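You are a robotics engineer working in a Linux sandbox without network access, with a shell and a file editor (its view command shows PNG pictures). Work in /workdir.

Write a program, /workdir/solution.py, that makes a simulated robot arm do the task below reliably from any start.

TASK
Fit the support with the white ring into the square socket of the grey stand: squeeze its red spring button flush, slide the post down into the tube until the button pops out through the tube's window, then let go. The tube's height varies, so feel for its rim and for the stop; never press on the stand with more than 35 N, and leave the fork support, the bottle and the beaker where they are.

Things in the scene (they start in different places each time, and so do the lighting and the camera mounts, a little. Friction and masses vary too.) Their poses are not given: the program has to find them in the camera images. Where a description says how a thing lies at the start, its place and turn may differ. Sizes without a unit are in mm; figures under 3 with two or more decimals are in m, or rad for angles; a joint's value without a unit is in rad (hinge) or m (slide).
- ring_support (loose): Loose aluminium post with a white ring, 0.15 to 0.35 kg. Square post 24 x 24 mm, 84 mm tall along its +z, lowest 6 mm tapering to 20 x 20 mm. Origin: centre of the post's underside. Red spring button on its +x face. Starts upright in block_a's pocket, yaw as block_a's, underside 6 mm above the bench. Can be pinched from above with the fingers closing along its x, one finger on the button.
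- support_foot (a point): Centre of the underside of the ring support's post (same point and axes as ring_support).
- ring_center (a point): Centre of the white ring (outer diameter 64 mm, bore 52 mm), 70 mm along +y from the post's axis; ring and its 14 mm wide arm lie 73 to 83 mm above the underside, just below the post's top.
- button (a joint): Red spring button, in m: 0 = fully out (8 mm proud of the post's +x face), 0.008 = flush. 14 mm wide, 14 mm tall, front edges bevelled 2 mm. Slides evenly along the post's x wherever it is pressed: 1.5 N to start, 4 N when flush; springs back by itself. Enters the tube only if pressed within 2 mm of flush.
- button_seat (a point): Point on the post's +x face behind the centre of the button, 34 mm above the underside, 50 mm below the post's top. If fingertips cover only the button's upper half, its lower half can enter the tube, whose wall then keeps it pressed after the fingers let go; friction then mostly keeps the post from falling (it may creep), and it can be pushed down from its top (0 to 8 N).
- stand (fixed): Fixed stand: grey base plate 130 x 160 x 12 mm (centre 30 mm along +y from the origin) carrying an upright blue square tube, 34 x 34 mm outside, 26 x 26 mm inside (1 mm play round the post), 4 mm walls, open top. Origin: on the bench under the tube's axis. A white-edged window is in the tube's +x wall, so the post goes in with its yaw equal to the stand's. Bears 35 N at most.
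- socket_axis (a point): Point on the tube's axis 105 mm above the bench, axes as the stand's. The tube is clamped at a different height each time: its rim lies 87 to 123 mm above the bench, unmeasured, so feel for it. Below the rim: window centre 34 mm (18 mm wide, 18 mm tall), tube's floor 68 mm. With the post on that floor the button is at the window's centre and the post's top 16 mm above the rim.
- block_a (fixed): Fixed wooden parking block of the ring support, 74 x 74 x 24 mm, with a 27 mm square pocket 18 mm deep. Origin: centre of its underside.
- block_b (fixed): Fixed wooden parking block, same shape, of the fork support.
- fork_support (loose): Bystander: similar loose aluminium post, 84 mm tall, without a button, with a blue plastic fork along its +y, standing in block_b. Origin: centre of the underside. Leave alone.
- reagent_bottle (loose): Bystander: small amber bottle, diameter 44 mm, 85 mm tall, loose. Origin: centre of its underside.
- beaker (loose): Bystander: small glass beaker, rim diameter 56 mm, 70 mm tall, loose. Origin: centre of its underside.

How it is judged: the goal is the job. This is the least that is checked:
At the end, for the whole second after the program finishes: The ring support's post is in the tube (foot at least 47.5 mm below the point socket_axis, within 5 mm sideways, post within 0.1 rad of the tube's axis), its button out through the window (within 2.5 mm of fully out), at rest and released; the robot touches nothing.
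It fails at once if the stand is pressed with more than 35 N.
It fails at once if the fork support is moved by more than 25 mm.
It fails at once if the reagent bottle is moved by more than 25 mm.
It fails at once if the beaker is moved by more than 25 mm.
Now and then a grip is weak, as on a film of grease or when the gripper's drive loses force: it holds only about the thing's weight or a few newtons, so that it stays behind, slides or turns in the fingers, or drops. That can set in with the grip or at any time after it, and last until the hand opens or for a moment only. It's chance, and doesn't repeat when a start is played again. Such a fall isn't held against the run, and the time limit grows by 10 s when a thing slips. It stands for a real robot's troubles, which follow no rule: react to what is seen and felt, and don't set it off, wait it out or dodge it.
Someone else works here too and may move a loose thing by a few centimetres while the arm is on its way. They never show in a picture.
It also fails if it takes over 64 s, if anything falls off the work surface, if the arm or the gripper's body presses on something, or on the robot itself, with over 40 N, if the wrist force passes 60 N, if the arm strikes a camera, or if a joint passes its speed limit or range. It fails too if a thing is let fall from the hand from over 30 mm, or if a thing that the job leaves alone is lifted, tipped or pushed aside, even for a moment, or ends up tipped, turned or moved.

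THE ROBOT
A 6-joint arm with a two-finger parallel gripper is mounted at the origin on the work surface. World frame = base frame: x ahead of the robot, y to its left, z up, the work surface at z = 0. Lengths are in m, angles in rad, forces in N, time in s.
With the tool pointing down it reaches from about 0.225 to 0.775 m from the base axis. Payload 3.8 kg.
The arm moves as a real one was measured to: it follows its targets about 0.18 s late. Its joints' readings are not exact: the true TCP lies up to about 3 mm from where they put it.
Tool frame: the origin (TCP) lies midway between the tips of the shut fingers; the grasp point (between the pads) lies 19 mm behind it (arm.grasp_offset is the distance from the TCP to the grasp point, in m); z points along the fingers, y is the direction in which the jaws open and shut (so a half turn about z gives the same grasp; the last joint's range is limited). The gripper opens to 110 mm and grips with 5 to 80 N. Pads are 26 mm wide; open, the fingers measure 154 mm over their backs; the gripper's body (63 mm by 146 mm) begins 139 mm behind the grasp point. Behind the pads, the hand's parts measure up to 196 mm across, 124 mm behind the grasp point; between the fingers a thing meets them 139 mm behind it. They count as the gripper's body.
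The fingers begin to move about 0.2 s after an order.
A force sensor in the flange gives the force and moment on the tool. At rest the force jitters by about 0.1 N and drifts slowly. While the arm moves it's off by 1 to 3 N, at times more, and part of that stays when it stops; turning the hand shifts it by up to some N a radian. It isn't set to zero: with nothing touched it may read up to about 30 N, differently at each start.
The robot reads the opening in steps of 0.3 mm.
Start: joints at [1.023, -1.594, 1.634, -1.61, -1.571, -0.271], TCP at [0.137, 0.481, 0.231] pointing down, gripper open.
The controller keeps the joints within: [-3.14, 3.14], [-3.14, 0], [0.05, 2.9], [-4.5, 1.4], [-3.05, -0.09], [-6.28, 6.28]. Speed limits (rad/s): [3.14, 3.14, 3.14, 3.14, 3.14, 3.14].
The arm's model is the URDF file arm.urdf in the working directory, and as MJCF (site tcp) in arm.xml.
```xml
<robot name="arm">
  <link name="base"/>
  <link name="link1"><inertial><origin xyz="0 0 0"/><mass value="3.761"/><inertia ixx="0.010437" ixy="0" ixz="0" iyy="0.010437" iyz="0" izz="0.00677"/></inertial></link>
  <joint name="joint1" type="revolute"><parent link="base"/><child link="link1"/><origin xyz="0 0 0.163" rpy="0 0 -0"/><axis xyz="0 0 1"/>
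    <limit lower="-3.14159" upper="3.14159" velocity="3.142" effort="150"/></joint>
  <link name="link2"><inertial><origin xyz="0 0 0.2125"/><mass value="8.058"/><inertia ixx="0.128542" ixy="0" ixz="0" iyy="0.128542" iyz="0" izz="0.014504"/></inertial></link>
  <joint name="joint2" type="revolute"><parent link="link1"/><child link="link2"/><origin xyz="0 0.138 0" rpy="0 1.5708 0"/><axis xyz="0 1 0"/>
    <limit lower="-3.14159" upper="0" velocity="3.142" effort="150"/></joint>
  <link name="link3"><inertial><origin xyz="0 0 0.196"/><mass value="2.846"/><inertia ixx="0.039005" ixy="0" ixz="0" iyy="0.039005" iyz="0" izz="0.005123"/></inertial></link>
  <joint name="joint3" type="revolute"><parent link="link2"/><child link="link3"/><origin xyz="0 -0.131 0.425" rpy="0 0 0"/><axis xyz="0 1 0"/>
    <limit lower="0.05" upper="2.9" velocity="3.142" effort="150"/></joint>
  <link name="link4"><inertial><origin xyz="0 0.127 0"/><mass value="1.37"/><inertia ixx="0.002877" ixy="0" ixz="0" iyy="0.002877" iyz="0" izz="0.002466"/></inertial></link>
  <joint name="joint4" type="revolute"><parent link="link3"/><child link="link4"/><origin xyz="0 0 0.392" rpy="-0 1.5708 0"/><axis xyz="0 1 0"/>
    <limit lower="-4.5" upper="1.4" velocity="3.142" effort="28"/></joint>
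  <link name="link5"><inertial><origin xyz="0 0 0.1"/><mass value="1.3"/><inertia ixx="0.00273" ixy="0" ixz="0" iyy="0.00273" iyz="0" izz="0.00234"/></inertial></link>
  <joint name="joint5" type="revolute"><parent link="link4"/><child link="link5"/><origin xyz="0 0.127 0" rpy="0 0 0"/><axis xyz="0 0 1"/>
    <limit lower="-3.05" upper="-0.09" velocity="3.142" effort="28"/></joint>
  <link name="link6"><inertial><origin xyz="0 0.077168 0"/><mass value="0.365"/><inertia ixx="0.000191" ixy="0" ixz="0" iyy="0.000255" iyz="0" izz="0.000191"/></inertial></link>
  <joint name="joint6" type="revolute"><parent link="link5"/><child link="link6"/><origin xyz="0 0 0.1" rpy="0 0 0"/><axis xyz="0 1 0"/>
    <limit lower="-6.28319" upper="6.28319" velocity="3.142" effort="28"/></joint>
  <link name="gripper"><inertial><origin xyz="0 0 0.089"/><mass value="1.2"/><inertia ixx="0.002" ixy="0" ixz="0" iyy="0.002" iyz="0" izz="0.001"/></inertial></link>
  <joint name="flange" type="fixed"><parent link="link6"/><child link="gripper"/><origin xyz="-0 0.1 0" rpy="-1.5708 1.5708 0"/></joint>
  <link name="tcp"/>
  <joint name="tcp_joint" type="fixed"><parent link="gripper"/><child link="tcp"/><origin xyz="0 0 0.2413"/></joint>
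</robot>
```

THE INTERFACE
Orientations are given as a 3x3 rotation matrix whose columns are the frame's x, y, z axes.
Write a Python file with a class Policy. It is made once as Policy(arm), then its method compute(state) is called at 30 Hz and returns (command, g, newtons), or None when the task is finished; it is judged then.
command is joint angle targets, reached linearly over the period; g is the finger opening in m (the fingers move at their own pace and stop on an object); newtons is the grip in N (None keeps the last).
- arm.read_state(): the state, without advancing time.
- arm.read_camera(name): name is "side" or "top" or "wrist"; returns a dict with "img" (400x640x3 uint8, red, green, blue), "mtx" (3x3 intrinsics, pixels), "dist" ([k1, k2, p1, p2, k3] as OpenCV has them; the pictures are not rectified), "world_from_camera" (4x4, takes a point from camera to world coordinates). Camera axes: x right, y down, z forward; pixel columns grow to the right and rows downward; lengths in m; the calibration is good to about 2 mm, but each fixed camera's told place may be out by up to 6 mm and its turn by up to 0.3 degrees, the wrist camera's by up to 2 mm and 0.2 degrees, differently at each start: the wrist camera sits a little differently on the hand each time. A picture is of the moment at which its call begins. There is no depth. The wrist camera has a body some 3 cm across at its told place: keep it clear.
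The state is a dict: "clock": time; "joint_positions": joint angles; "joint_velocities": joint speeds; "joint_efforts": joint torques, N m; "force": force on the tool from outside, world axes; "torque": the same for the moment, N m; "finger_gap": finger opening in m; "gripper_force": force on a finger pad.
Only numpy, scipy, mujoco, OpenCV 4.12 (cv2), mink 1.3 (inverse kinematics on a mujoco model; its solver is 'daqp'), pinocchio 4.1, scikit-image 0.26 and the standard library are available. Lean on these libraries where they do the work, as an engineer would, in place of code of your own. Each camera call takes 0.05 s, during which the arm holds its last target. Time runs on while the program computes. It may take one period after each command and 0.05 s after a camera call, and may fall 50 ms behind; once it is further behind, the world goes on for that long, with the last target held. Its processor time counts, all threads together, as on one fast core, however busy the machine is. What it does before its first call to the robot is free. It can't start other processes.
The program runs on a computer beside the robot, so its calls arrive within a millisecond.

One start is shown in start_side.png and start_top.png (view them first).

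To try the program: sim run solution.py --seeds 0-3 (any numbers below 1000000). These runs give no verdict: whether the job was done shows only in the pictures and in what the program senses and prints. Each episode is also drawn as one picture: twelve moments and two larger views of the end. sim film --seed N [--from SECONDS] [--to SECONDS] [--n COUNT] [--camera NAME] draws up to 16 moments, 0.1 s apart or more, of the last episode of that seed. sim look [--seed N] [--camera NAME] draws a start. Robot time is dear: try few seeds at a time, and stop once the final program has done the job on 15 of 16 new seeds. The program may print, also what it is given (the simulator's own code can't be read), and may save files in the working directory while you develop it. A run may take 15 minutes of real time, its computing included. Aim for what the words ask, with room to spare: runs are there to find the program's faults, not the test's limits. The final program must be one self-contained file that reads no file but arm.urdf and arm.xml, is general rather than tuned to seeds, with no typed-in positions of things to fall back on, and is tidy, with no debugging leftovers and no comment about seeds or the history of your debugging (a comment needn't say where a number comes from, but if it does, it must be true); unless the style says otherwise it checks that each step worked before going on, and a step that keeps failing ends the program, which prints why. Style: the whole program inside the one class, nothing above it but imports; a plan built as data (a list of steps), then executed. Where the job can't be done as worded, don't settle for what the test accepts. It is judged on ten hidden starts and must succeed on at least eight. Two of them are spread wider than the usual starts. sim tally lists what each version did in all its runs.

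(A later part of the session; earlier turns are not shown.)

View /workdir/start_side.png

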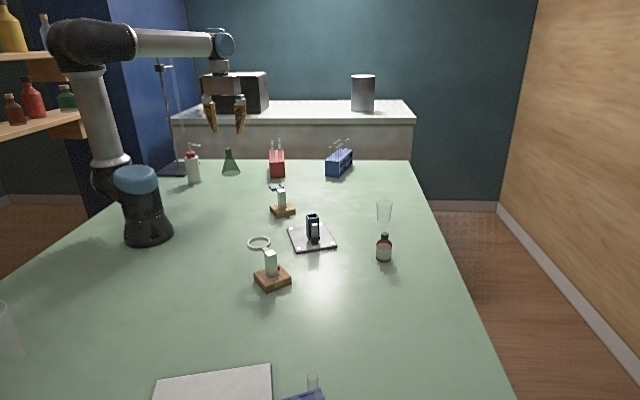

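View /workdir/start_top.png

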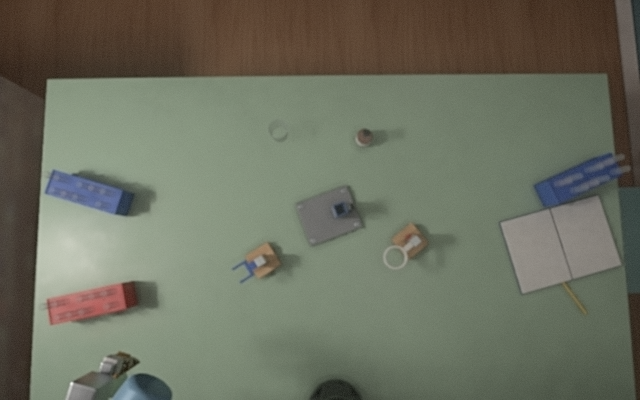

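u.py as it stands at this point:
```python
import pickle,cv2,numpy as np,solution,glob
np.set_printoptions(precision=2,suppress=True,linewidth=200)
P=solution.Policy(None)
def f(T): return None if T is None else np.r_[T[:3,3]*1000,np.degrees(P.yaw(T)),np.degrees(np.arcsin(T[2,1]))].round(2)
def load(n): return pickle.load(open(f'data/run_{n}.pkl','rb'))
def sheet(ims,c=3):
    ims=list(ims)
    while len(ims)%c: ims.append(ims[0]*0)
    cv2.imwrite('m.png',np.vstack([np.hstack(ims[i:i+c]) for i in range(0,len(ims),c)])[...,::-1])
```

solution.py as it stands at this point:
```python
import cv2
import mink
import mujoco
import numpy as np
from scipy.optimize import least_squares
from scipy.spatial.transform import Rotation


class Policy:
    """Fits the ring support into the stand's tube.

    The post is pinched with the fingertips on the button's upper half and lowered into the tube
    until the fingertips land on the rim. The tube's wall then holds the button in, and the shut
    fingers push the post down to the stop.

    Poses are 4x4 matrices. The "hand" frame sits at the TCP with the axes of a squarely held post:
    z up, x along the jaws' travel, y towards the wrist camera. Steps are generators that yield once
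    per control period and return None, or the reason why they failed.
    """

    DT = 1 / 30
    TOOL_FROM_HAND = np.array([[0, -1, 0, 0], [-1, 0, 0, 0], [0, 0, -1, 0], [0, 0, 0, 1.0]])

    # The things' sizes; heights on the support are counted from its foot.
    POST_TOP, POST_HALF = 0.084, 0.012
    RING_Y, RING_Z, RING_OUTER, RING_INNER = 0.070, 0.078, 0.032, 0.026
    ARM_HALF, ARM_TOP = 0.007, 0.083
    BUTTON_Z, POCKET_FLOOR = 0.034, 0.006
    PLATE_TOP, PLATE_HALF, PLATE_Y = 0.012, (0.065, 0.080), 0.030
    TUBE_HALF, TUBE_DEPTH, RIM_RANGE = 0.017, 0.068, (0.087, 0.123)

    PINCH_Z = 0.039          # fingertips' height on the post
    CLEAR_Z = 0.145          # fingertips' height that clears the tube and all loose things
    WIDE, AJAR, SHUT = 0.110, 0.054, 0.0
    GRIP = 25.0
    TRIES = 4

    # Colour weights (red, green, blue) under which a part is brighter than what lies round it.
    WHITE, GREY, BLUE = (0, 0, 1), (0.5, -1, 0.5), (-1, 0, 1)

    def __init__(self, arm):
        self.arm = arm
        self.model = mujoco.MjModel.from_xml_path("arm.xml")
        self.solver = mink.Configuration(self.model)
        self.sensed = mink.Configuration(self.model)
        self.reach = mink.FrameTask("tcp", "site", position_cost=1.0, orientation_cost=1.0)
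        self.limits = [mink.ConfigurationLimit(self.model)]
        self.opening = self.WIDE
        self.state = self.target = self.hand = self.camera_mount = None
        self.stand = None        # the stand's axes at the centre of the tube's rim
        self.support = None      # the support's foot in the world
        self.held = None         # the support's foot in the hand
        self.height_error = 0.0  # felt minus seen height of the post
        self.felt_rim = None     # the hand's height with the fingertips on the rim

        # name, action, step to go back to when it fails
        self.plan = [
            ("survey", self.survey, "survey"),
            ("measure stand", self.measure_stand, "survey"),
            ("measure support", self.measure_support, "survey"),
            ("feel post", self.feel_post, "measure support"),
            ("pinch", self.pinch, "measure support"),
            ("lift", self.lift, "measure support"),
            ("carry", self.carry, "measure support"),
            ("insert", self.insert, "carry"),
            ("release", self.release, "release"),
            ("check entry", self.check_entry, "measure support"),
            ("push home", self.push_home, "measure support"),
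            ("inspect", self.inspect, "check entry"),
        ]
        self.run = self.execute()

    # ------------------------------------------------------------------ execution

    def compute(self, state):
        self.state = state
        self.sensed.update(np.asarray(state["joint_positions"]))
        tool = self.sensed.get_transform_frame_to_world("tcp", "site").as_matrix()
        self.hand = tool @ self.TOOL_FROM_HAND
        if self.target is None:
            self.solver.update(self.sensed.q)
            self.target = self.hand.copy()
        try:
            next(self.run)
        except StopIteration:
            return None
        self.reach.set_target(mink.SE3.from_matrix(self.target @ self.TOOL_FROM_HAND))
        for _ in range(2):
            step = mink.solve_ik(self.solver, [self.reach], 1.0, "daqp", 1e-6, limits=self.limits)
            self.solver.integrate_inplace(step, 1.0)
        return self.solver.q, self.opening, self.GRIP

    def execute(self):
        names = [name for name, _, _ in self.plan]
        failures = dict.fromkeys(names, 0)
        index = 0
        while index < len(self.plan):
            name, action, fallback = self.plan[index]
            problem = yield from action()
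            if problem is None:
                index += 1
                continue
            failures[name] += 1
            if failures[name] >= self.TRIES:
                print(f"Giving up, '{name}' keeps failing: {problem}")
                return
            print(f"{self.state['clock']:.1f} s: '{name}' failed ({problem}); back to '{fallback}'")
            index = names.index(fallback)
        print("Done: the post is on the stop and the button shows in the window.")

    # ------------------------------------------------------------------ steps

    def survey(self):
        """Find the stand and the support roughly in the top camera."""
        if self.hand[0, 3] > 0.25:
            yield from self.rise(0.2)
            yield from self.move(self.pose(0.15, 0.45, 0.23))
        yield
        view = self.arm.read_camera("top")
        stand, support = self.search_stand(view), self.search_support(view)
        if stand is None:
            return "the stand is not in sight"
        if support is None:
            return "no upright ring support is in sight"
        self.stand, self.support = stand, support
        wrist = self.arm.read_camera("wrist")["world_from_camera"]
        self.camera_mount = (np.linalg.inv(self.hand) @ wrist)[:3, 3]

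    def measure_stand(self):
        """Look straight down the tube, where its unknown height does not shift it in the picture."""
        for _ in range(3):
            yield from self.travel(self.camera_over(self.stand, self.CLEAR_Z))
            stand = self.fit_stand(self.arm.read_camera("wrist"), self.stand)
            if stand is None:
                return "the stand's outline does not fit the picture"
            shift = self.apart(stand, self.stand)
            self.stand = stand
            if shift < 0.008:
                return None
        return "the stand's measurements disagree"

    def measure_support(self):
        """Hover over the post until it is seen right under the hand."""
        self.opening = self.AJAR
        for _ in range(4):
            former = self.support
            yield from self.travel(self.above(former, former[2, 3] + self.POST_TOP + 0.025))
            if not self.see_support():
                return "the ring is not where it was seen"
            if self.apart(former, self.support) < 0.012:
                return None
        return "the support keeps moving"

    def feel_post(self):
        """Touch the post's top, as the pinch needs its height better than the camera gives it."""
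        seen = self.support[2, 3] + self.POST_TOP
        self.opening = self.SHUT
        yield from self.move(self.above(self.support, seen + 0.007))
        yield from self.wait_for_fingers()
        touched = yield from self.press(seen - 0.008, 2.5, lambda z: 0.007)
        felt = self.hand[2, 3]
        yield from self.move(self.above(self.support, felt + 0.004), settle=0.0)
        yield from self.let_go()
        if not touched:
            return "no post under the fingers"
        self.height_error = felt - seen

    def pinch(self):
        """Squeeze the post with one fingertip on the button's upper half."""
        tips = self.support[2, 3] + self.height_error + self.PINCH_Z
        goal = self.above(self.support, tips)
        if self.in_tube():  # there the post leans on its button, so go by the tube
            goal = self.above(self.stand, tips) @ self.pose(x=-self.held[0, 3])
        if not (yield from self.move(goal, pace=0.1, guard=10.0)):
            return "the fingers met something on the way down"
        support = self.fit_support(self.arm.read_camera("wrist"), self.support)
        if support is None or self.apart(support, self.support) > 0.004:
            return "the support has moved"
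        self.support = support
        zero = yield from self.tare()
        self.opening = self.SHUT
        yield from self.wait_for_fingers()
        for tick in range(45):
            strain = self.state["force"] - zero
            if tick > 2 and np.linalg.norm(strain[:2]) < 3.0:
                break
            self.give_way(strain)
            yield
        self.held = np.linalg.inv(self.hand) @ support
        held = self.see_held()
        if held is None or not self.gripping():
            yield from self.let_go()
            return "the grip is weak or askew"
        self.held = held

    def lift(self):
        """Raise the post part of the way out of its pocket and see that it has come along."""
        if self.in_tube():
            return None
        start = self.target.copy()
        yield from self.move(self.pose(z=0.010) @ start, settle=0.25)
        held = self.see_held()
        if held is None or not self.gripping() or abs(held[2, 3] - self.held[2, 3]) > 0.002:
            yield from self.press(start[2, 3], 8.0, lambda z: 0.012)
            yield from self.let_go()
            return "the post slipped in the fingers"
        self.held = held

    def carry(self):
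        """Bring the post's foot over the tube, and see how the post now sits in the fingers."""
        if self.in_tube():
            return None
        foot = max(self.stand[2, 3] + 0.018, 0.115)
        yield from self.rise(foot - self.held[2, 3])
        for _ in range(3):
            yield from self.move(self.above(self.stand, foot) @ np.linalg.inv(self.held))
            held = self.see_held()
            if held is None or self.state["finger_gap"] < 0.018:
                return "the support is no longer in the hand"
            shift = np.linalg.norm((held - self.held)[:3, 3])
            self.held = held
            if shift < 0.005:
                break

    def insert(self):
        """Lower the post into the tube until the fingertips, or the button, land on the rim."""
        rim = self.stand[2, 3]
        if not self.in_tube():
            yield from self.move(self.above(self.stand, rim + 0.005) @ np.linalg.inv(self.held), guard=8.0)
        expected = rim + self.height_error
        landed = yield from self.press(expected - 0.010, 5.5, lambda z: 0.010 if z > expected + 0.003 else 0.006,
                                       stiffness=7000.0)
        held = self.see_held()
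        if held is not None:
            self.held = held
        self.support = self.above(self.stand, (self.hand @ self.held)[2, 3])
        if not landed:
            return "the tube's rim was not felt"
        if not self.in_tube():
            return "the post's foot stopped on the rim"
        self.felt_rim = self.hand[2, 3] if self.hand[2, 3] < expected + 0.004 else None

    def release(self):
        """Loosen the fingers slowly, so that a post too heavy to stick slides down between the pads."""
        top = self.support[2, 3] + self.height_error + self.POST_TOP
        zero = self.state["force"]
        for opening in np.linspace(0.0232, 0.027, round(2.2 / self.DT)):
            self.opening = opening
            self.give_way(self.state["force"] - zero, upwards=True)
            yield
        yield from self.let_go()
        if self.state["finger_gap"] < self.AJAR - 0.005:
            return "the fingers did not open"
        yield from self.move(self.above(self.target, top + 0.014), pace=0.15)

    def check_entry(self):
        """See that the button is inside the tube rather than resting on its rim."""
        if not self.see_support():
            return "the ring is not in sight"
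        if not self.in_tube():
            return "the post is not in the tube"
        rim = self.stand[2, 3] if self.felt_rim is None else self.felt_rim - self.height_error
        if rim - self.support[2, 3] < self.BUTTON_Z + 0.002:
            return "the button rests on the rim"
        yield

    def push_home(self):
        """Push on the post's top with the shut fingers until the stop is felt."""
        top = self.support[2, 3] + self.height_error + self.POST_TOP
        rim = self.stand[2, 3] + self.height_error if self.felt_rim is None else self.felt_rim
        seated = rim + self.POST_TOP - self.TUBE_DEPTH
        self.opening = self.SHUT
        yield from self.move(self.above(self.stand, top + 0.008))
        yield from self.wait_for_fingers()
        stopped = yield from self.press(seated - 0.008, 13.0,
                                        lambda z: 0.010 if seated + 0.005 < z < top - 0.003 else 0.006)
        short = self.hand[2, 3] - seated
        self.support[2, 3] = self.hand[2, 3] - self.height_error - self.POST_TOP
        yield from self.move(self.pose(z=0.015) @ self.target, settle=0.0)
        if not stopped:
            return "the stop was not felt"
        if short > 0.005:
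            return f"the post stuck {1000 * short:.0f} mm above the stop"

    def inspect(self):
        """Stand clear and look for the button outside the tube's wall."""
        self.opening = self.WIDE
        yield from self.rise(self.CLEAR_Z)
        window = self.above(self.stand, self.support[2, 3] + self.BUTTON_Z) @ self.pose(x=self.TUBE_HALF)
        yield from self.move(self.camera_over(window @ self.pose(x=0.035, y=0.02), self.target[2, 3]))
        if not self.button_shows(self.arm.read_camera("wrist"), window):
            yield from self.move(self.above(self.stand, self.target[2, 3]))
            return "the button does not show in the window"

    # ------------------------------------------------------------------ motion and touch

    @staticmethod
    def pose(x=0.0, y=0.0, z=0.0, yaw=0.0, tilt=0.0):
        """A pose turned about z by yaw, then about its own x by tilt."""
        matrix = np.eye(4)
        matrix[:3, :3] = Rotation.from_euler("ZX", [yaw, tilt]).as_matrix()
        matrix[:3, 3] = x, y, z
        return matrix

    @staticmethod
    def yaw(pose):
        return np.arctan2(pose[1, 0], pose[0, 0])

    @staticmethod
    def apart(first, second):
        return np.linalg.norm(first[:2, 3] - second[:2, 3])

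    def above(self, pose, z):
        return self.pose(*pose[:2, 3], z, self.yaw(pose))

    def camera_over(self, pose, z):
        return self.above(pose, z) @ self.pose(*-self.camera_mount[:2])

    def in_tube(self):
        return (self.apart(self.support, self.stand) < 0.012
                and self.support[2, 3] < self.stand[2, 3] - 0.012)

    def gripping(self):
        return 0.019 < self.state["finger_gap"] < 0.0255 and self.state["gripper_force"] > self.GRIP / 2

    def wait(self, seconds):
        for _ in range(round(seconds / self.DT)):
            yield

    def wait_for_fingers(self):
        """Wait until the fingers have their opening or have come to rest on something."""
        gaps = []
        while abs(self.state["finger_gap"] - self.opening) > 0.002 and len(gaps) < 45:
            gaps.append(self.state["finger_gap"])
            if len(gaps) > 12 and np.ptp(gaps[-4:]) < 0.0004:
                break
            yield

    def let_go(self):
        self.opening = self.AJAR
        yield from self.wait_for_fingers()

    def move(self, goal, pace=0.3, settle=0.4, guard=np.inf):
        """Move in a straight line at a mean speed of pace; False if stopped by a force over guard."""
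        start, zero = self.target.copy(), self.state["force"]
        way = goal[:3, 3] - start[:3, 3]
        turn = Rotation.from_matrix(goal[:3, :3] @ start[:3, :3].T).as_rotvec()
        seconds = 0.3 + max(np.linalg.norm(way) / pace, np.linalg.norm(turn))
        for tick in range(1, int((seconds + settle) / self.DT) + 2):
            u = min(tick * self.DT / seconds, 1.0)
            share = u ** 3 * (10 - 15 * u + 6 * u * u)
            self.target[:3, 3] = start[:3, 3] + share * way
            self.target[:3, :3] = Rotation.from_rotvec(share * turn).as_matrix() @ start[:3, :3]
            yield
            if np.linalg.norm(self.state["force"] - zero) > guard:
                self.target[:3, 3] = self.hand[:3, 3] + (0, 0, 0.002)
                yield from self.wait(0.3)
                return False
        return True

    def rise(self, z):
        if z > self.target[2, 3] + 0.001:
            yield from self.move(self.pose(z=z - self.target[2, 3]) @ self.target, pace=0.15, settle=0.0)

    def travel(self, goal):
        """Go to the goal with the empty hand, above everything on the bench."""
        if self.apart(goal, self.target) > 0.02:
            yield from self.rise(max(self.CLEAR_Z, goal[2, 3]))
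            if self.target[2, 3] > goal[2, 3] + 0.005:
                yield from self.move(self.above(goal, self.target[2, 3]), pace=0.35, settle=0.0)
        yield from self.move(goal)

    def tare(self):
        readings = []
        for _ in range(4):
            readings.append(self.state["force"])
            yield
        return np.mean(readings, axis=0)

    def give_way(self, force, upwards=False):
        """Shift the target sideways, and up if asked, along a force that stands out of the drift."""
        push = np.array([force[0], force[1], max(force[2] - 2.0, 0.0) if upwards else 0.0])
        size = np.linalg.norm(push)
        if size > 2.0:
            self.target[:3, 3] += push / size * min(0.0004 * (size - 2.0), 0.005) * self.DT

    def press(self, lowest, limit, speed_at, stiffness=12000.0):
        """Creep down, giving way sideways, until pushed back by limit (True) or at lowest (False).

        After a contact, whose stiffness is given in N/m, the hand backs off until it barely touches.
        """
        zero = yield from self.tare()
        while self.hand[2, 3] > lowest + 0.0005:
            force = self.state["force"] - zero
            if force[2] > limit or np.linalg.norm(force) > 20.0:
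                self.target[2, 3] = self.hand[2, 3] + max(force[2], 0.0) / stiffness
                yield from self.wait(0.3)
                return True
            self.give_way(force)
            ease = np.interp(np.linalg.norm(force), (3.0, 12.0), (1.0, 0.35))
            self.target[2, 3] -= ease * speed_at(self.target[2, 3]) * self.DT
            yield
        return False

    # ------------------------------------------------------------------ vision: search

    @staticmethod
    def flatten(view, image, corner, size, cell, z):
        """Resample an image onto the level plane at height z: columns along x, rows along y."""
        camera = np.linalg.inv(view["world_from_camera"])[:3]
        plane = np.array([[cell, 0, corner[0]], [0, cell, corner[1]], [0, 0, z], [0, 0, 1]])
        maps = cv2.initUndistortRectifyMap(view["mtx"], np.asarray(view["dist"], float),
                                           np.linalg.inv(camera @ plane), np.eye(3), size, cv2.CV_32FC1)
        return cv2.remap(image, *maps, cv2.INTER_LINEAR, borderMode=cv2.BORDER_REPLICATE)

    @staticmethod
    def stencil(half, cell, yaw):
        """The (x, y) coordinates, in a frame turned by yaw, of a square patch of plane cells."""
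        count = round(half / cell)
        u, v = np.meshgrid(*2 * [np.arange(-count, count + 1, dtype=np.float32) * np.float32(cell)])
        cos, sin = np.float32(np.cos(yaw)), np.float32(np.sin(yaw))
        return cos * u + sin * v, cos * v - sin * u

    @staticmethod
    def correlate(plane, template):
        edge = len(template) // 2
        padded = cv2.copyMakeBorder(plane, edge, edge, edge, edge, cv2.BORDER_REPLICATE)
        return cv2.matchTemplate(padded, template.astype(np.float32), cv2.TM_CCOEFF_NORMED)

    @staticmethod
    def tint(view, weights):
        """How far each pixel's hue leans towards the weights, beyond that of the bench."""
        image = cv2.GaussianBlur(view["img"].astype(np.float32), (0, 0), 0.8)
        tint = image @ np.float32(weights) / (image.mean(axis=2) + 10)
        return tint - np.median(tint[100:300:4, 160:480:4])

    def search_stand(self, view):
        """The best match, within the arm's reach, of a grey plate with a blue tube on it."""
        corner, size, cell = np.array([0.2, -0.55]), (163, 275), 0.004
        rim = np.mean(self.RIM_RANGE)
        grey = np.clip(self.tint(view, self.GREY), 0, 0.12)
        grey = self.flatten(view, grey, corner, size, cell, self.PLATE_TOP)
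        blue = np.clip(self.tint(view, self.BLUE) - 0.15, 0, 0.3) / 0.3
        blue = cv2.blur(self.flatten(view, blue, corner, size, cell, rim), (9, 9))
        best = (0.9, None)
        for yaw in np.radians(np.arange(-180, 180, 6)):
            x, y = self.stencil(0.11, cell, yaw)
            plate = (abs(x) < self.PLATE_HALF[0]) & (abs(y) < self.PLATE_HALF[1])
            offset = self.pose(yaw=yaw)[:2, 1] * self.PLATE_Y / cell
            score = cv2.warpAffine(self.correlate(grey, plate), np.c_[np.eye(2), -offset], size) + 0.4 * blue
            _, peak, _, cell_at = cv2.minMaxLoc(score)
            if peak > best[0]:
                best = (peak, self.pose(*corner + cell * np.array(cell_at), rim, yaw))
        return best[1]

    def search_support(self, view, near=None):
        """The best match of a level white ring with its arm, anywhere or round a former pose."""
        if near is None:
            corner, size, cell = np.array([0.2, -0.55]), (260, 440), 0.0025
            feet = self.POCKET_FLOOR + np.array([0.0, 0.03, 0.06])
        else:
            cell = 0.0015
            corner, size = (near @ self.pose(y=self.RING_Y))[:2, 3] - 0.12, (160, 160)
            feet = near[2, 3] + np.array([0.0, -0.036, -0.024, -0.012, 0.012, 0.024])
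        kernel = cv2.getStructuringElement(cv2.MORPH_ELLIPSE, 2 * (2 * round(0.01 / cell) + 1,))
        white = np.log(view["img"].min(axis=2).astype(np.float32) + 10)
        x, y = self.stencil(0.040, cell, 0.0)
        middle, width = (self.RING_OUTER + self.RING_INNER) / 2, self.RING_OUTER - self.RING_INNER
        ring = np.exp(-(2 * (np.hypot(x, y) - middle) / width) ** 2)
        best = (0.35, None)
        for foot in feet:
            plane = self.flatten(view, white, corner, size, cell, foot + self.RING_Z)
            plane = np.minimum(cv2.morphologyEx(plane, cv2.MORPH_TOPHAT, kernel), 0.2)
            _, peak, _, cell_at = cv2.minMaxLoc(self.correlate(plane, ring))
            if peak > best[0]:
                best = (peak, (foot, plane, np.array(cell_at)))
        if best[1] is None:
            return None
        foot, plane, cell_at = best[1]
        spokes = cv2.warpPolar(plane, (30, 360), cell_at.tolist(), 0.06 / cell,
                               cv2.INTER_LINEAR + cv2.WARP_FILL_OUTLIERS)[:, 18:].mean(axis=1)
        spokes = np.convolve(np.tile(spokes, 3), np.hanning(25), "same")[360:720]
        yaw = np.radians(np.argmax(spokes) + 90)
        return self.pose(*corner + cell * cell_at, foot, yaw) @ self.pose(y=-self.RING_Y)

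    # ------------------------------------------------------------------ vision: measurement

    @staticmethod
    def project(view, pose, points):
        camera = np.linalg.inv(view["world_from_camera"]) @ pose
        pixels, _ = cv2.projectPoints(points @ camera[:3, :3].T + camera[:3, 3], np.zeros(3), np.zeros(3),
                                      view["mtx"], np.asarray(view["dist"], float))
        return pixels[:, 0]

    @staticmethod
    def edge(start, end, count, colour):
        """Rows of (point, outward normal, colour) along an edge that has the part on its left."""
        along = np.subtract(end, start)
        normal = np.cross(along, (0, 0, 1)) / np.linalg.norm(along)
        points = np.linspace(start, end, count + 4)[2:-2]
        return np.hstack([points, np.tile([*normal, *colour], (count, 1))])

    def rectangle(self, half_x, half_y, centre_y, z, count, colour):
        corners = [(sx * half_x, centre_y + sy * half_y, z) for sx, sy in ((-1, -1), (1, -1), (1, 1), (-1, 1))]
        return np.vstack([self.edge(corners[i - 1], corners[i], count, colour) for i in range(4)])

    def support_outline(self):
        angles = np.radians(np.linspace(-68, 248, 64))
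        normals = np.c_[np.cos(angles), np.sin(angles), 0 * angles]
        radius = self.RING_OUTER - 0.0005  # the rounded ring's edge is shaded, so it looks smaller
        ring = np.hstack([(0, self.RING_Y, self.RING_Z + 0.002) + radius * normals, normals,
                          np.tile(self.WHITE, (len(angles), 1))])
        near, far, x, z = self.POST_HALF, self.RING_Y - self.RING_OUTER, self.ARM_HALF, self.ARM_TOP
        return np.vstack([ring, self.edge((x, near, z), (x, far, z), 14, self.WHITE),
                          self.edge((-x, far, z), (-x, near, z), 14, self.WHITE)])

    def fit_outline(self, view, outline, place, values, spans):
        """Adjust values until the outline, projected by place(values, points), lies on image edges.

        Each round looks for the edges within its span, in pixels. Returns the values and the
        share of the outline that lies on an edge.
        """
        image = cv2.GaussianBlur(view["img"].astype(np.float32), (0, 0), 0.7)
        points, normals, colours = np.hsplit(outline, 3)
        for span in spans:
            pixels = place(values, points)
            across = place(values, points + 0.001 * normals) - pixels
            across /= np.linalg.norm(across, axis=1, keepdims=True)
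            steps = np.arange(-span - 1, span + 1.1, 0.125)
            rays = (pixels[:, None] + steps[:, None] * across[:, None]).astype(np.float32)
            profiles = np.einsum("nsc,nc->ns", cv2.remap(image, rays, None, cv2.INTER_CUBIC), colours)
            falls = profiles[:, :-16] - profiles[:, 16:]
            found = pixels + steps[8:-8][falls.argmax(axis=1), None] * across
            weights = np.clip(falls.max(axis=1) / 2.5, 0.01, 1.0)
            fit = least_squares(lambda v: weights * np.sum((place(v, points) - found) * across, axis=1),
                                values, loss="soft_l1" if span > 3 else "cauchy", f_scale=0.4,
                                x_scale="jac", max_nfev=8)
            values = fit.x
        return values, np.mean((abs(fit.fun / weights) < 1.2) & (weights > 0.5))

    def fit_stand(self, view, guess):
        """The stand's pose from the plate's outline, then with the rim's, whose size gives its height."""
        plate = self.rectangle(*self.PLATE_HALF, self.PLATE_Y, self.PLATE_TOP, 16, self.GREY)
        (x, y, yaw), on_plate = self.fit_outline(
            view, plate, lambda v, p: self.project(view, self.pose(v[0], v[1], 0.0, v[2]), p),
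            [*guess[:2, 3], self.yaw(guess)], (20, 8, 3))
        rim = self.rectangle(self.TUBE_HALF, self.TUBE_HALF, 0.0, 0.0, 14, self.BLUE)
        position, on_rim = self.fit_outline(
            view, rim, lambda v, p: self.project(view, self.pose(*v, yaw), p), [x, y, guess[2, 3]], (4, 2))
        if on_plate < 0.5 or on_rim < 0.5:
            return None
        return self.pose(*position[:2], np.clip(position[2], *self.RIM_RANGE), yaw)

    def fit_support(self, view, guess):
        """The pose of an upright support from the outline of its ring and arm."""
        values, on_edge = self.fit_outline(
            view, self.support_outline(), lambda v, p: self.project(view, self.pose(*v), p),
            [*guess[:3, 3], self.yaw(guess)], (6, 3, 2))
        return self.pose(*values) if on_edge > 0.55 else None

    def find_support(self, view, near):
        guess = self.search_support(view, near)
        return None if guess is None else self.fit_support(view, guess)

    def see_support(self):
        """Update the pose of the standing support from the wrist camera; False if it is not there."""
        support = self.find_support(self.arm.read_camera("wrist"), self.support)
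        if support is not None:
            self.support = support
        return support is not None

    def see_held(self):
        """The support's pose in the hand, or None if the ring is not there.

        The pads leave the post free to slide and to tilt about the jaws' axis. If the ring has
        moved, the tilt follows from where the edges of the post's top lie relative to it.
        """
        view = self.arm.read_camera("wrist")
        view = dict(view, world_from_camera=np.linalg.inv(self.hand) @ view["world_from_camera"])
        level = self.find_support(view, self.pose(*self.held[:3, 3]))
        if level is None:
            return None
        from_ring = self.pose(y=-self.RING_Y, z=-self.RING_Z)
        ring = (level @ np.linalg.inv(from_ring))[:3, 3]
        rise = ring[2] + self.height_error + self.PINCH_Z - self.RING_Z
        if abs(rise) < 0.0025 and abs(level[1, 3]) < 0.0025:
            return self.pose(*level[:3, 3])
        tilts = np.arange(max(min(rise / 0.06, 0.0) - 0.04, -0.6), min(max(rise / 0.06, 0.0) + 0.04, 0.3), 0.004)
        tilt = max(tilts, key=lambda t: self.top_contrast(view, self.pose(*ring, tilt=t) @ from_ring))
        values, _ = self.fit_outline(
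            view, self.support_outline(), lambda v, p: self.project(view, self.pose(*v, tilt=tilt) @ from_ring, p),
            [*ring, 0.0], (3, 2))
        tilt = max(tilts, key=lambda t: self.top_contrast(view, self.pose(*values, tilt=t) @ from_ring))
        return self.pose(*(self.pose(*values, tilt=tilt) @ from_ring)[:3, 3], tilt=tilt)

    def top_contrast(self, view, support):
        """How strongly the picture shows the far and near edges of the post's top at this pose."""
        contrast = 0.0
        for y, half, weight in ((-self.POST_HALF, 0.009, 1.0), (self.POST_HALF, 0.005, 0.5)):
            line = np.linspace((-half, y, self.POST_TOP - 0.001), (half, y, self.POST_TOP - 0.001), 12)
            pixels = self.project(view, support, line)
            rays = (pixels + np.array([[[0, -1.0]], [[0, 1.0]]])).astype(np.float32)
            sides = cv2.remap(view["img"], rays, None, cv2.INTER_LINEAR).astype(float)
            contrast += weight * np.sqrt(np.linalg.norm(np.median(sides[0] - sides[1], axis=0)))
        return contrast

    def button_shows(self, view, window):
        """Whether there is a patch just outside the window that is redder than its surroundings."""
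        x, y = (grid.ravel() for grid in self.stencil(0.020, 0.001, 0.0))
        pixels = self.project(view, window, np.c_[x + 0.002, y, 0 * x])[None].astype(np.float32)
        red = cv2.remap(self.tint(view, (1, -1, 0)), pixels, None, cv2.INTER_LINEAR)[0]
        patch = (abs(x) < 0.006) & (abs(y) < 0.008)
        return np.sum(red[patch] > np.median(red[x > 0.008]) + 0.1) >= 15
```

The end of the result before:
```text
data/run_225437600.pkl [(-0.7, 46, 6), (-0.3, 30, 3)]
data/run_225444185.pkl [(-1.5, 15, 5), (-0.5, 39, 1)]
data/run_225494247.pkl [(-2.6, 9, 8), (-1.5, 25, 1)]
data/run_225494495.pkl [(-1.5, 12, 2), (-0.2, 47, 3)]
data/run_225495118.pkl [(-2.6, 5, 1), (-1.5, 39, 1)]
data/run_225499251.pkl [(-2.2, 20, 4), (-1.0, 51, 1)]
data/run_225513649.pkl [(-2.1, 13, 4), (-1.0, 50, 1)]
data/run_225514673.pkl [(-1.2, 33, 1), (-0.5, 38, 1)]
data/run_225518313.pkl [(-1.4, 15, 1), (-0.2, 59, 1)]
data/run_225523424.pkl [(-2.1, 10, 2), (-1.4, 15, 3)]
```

```bash
cd /workdir; python - <<'E'
s=open('solution.py').read()
i=s.index("    def top_contrast");j=s.index("    def button_shows")
s=s[:i]+'''    def top_contrast(self, view, support):
        """The step in brightness from the dark far edge of the post's top to what lies beyond it."""
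        y, z = -self.POST_HALF - 0.0004, self.POST_TOP - 0.001
        pixels = self.project(view, support, np.linspace((-0.009, y, z), (0.009, y, z), 12))
        rays = (pixels + np.array([[[0, -0.75]], [[0, 0.75]]])).astype(np.float32)
        inside, outside = cv2.remap(view["img"], rays, None, cv2.INTER_CUBIC).mean(axis=2)
        return np.median(outside - inside)

'''+s[j:]
s=s.replace("where the edges of the post's top lie relative","where the far edge of the post's top lies relative")
open('solution.py','w').write(s)
E
cat > x2.py <<'E'
_l=Base.lift
def lift(s):
    r=yield from _l(s)
    if r or hasattr(s,'did'): return r
    s.did=1
    t,dz=(0.17,0.008) if s.stand[1,3]<0 else (0.08,0.02)
    yield from s.move(s.pose(z=-.0095)@s.target)
    yield from s.let_go()
    yield from s.move(s.target@s.pose(z=.02+dz)@s.pose(tilt=t)@s.pose(z=-.02))
    s.opening=0
    yield from s.wait_for_fingers()
    print('emulated',np.degrees(-t),dz)
Base.lift=lift
E
python mkdev.py x2.py; sim run dev.py --seeds 3,7
```

```text
seed 3: stopped at 0.13 s: the program stopped with an error, or used up its computing time (0.13 s)
  peaks (forces smoothed over 0.04 s; joint_speed as a share of its limit): {'wrist_N': 0.02, 'joint_speed': 0.0}
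  printed:
    Traceback (most recent call last):
      File "/workdir/dev.py", line 631, in compute
        r=Base.compute(s,st); s.peak=np.maximum(s.peak,abs(st['force']-s.f0))
      File "/workdir/dev.py", line 84, in compute
        next(self.run)
        ~~~~^^^^^^^^^^
      File "/workdir/dev.py", line 99, in execute
        problem = yield from action()
                  ^^^^^^^^^^^^^^^^^^^
      File "/workdir/dev.py", line 625, in g
        x={'survey':(f(s.stand),f(s.support)),'measure stand':f(s.stand),'measure support':f(s.support),'feel post':round(s.height_error*1e3,1),'insert':(round(getattr(s,'felt_rim',0)*1e3,1),f(s.hand)),'push home':f(s.support)}.get(n,(f(s.held),round(s.state['finger_gap']*1e3,1)) if n in('pinch','lift','carry') else '')
                                                                                                                                                                ~~~~~~~~~~~~~~~~~~~~~~~^~~~
    TypeError: unsupported operand type(s) for *: 'NoneType' and 'float'
seed 7: stopped at 0.13 s: the program stopped with an error, or used up its computing time (0.13 s)
  peaks (forces smoothed over 0.04 s; joint_speed as a share of its limit): {'wrist_N': 0.02, 'joint_speed': 0.0}
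  printed:
    Traceback (most recent call last):
      File "/workdir/dev.py", line 631, in compute
        r=Base.compute(s,st); s.peak=np.maximum(s.peak,abs(st['force']-s.f0))
      File "/workdir/dev.py", line 84, in compute
        next(self.run)
        ~~~~^^^^^^^^^^
      File "/workdir/dev.py", line 99, in execute
        problem = yield from action()
                  ^^^^^^^^^^^^^^^^^^^
      File "/workdir/dev.py", line 625, in g
        x={'survey':(f(s.stand),f(s.support)),'measure stand':f(s.stand),'measure support':f(s.support),'feel post':round(s.height_error*1e3,1),'insert':(round(getattr(s,'felt_rim',0)*1e3,1),f(s.hand)),'push home':f(s.support)}.get(n,(f(s.held),round(s.state['finger_gap']*1e3,1)) if n in('pinch','lift','carry') else '')
                                                                                                                                                                ~~~~~~~~~~~~~~~~~~~~~~~^~~~
    TypeError: unsupported operand type(s) for *: 'NoneType' and 'float'
2 run
```

```bash
cd /workdir; sed -i "s/getattr(s,'felt_rim',0)\*1e3,1),f(s.hand))/float(s.felt_rim or 0)*1e3,1),f(s.hand),f(s.held))/; s/'push home':f(s.support)}/'push home':f(s.support),'check entry':f(s.support)}/" mkdev.py; python mkdev.py x2.py; sim run dev.py --seeds 3,7
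```

```text
seed 3: ran (56.82 s, 0.05 s of it while the program computed)
  peaks (forces smoothed over 0.04 s; joint_speed as a share of its limit): {'wrist_N': 14.02, 'joint_speed': 0.53}
  printed:
     0.0 survey ([560.0, -98.0, 105.0, 0.0, 0.0], [579.4, 154.9, 6.0, -15.0, 0.0]) F [0. 0. 0.] 
     3.7 measure stand [560.9, -96.0, 114.3, 1.9, 0.0] F [2. 3. 2.] 
     5.8 measure support [579.2, 156.6, 7.3, -14.1, 0.0] F [1. 3. 2.] 
     9.2 feel post -0.9 F [1. 1. 6.] 
     11.1 pinch ([-0.3, 0.2, -37.8, 0.0, 0.0], 22.8) F [3. 1. 3.] 
    emulated -9.740282517223996 0.008
     14.3 lift ([-0.2, 0.2, -37.7, 0.0, 0.0], 22.8) F [1. 1. 4.] 
     17.9 carry ([-0.2, -14.8, -40.3, 0.0, -13.2], 22.8) F [2. 2. 4.] 
     19.5 insert (0.0, [560.8, -90.8, 160.3, 1.9, 13.2], [-0.3, -2.1, -53.2, 0.0, -3.9]) F [ 2.  1. 11.] the post's foot stopped on the rim
    19.5 s: 'insert' failed (the post's foot stopped on the rim); back to 'carry'
     21.8 carry ([-0.3, -14.9, -39.1, 0.0, -13.4], 22.8) F [1. 1. 2.] 
     23.4 insert (0.0, [560.9, -90.6, 160.3, 1.9, 13.4], [-0.3, -3.7, -52.1, 0.0, -5.0]) F [1. 1. 9.] the post's foot stopped on the rim
    23.4 s: 'insert' failed (the post's foot stopped on the rim); back to 'carry'
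     26.4 carry ([-0.3, -0.9, -55.2, 0.0, -2.3], 22.8) F [1. 1. 1.] 
     29.5 insert (0.0, [561.1, -97.2, 160.4, 1.9, 2.3], [-0.3, -14.2, -41.4, 0.0, -12.2]) F [2. 2. 9.] the post's foot stopped on the rim
    29.5 s: 'insert' failed (the post's foot stopped on the rim); back to 'carry'
     30.8 carry ([-0.4, -14.0, -40.3, 0.0, -12.6], 22.8) F [1. 2. 1.] 
     35.1 insert (0.0, [561.0, -91.6, 134.2, 1.9, 12.6], [-0.3, -21.1, -28.5, 0.0, -20.2]) F [ 1.  3. 11.] 
     38.8 release  F [2. 3. 3.] 
     38.8 check entry [555.6, -95.0, 84.8, 1.6, 0.0] F [0. 0. 0.] the button rests on the rim
    38.8 s: 'check entry' failed (the button rests on the rim); back to 'measure support'
     39.6 measure support [555.7, -95.1, 85.1, 1.8, 0.0] F [1. 1. 1.] 
     42.9 feel post -0.7 F [2. 1. 4.] 
     44.9 pinch ([-0.6, 1.4, -37.4, 0.0, 0.0], 22.8) F [1. 1. 2.] 
     44.9 lift ([-0.6, 1.4, -37.4, 0.0, 0.0], 22.8) F [0. 0. 0.] 
     44.9 carry ([-0.6, 1.4, -37.4, 0.0, 0.0], 22.8) F [0. 0. 0.] 
     46.9 insert (112.9, [561.2, -96.0, 112.9, 1.9, 0.0], [-0.6, 1.3, -37.3, 0.0, 0.0]) F [3. 1. 7.] 
     50.6 release  F [2. 1. 2.] 
     50.7 check entry [561.1, -95.7, 47.3, 1.6, 0.0] F [0. 0. 0.] 
     54.5 push home [561.1, -95.7, 45.7, 1.6, 0.0] F [ 2.  1. 15.] 
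     55.5 inspect  F [2. 2. 1.] 
    Done: the post is on the stop and the button shows in the window.
    data/run_225699693.pkl
seed 7: ran (23.41 s, 0.23 s of it while the program computed)
  peaks (forces smoothed over 0.04 s; joint_speed as a share of its limit): {'wrist_N': 29.07, 'joint_speed': 0.39}
  printed:
     0.0 survey ([636.0, 222.0, 105.0, -18.0, 0.0], [489.3, -15.7, 6.0, -13.0, 0.0]) F [0. 0. 0.] 
     3.1 measure stand [639.1, 224.8, 108.8, -16.4, 0.0] F [3. 2. 3.] 
     4.9 measure support [492.0, -17.8, 7.9, -11.3, 0.0] F [2. 4. 1.] 
     8.3 feel post -1.2 F [1. 2. 6.] 
     10.3 pinch ([-0.8, 0.4, -38.1, 0.0, 0.0], 22.8) F [2. 1. 3.] 
    emulated -4.583662361046586 0.02
     13.3 lift ([-0.8, 0.4, -38.3, 0.0, 0.0], 22.1) F [2. 1. 5.] 
     16.0 carry ([-0.8, 0.4, -38.3, 0.0, 0.0], 25.3) F [11. 23. 27.] the support is no longer in the hand
    16.0 s: 'carry' failed (the support is no longer in the hand); back to 'measure support'
     18.0 measure support [492.0, -17.6, 7.9, -11.3, 0.0] F [ 9.  8. 25.] the ring is not where it was seen
    18.0 s: 'measure support' failed (the ring is not where it was seen); back to 'survey'
     21.6 survey ([639.1, 224.8, 108.8, -16.4, 0.0], [492.0, -17.6, 7.9, -11.3, 0.0]) F [2. 2. 2.] no upright ring support is in sight
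    21.6 s: 'survey' failed (no upright ring support is in sight); back to 'survey'
     21.8 survey ([639.1, 224.8, 108.8, -16.4, 0.0], [492.0, -17.6, 7.9, -11.3, 0.0]) F [0. 0. 0.] no upright ring support is in sight
    21.8 s: 'survey' failed (no upright ring support is in sight); back to 'survey'
     21.9 survey ([639.1, 224.8, 108.8, -16.4, 0.0], [492.0, -17.6, 7.9, -11.3, 0.0]) F [0. 0. 0.] no upright ring support is in sight
    21.9 s: 'survey' failed (no upright ring support is in sight); back to 'survey'
     22.0 survey ([639.1, 224.8, 108.8, -16.4, 0.0], [492.0, -17.6, 7.9, -11.3, 0.0]) F [0. 0. 0.] no upright ring support is in sight
    Giving up, 'survey' keeps failing: no upright ring support is in sight
    data/run_225683216.pkl
seed 3 drawn, picture: /workdir/pics/film_18_3.png
seed 7 drawn, picture: /workdir/pics/film_18_7.png
2 run
```

```bash
cd /workdir; python - <<'E'
from u import *
ims=[]
for n in (225699693,225683216):
    L,p=load(n)
    for nm,c,v,H,t in p:
        if nm in('carry','insert'):
            im=v['img'][40:340,220:400].copy();cv2.putText(im,'%s %.1f'%(nm,t),(0,15),0,.5,(255,255,0));ims.append(cv2.resize(im,None,fx=1.6,fy=1.6))
sheet(ims,7)
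for n,r in L[::3]:
    if 13<r[0]<18:print(n,r)
E
```

View /workdir/m.png

View /workdir/pics/film_18_7.png

```text
lift [ 13.1  492.34 -16.19  66.21 492.35 -16.19  66.21   0.72  -3.74  -0.08  54.04   0.  ]
lift [ 13.2  492.34 -16.19  66.21 492.33 -16.18  66.19   1.07  -3.61   0.34  28.12   0.  ]
lift [ 13.3  492.34 -16.19  66.21 492.35 -16.18  66.21   1.    -3.45   0.54  22.12  25.  ]
carry [ 13.4  492.34 -16.19  67.16 492.34 -16.18  66.2    0.88  -3.69   0.38  22.12  25.  ]
carry [ 13.5  492.34 -16.19  72.6  492.2  -16.14  66.34   1.14  -3.45  -2.34  22.12  25.  ]
carry [ 13.6  492.34 -16.19  84.05 492.06 -16.1   68.25   1.12  -4.03  -3.1   22.12  25.  ]
carry [ 13.7  492.34 -16.19 100.55 492.02 -16.08  74.18   0.93  -4.08  -3.57  22.12  25.  ]
carry [ 13.8  492.34 -16.19 119.59 492.12 -16.13  85.18   1.44  -3.88  -2.71  22.12  25.  ]
carry [ 13.9  492.34 -16.19 137.96 492.32 -16.22 100.49   0.35  -3.87  -3.64  22.12  25.  ]
carry [ 14.   492.34 -16.19 152.62 492.56 -16.29 118.08   0.52  -4.09  -2.85  22.12  25.  ]
carry [ 14.1  492.34 -16.19 161.59 492.7  -16.32 135.15   0.86  -3.78  -1.57  22.12  25.  ]
carry [ 14.2  492.34 -16.19 164.84 492.65 -16.32 149.     0.45  -3.91  -0.82  22.12  25.  ]
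carry [ 14.3  492.37 -16.14 165.05 492.57 -16.28 158.04   0.62  -4.11  -1.67  22.12  25.  ]
carry [ 14.4  493.89 -13.66 165.05 492.42 -16.2  162.4    1.3   -3.76  -1.65  22.12  25.  ]
carry [ 14.5  499.6   -4.35 165.05 492.73 -15.51 164.     0.36  -4.88  -2.33  22.12  25.  ]
carry [ 14.6  510.68  13.71 165.05 495.08 -11.66 164.49  -0.17  -4.74  -2.38  22.12  25.  ]
carry [ 14.7  526.89  40.15 165.05 501.28  -1.85 164.83  -0.67  -5.45  -1.39  22.12  25.  ]
carry [ 14.8  546.99  72.92 165.05 512.3   15.45 165.01  -0.14  -4.81  -1.24  22.12  25.  ]
carry [ 14.9  569.03 108.86 165.05 528.04  40.16 165.24   0.36  -4.41  -0.16  22.12  25.  ]
carry [ 15.   590.77 144.3  165.05 547.42  70.64 165.53   0.04  -4.7   -1.92  22.12  25.  ]
carry [ 15.1  610.   175.65 165.05 568.61 104.41 165.75   1.31  -3.81  -0.38  22.12  25.  ]
carry [ 15.2  624.92 199.99 165.05 589.08 137.63 165.76  -4.03 -14.44   3.46  22.44  25.05]
carry [ 15.3  634.54 215.66 165.05 607.74 166.29 166.78  -6.71 -21.39  22.97  24.02  24.99]
carry [ 15.4  638.94 222.85 165.05 622.58 191.52 167.58  -9.22 -11.31  27.22  25.28  26.16]
carry [ 15.5  639.77 224.19 165.05 631.85 209.2  167.42  -5.83  -6.5   23.84  25.91  26.39]
carry [ 15.6  639.77 224.19 165.05 637.2  218.24 167.33  -3.55  -7.24  24.05  25.28  26.68]
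carry [ 15.7  639.77 224.19 165.05 639.25 221.8  167.38  -3.68  -8.8   24.25  25.28  27.05]
carry [ 15.8  639.77 224.19 165.05 639.91 223.04 167.33  -4.63  -8.5   23.86  25.28  27.2 ]
carry [ 15.9  639.77 224.19 165.05 640.14 223.47 167.36  -4.71  -8.88  24.14  25.28  27.29]
measure support [ 16.05 639.47 223.71 165.05 640.36 223.81 167.41  -3.05  -6.39  24.05  25.28  26.92]
measure support [ 16.15 635.82 217.73 165.05 640.42 223.9  167.43  -2.54  -5.69  23.78  25.28  26.92]
measure support [ 16.25 625.94 201.57 165.05 639.28 222.27 167.2    2.14  -2.62   8.4   30.02   4.16]
measure support [ 16.35 609.38 174.48 165.05 634.29 214.73 166.04   0.94  -2.18   4.31  50.56   4.01]
measure support [ 16.45 587.52 138.71 165.05 624.21 198.   165.4    2.85  -2.68   0.46  53.72   0.03]
measure support [ 16.55 562.92  98.45 165.05 608.78 171.66 165.43   3.86  -1.59   0.21  54.04   0.  ]
measure support [ 16.65 538.69  58.82 165.05 588.73 137.44 165.84   2.37  -1.54   1.31  54.04   0.  ]
measure support [ 16.75 517.89  24.79 165.05 565.96  99.18 166.09   2.22  -3.4   -1.14  54.04   0.  ]
measure support [ 16.85 502.86   0.18 165.05 543.17  61.69 166.13   1.04  -4.81   0.52  54.04   0.  ]
measure support [ 16.95 494.57 -13.37 165.05 523.09  29.56 165.94   0.52  -3.68   1.24  54.04   0.  ]
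measure support [ 17.05 492.08 -17.46 165.05 507.96   6.04 165.66   0.45  -4.12   0.02  54.04   0.  ]
measure support [ 17.15 491.99 -17.59 164.89 498.74  -7.89 165.4    0.19  -5.28   1.    54.04   0.  ]
measure support [ 17.25 491.99 -17.59 157.85 494.51 -14.13 165.19   0.99  -4.     0.94  54.04   0.  ]
measure support [ 17.35 491.99 -17.59 140.37 493.08 -16.44 163.19   1.17  -3.4    1.94  54.04   0.  ]
measure support [ 17.45 491.99 -17.59 123.3  492.68 -17.3  154.64   1.    -4.21   1.58  54.04   0.  ]
measure support [ 17.55 491.99 -17.59 116.99 492.44 -17.57 140.2    1.33  -3.01   0.3   54.04   0.  ]
measure support [ 17.65 491.99 -17.59 116.9  492.06 -17.57 127.25   1.03  -3.98  -0.88  54.04   0.  ]
measure support [ 17.75 491.99 -17.59 116.9  491.91 -17.55 120.68   1.24  -3.28   0.37  54.04   0.  ]
measure support [ 17.85 491.99 -17.59 116.9  491.94 -17.57 118.21   0.72  -3.26  -0.24  54.04   0.  ]
measure support [ 17.95 491.99 -17.59 116.9  491.97 -17.57 117.34   0.92  -3.33   0.59  54.04   0.  ]
```

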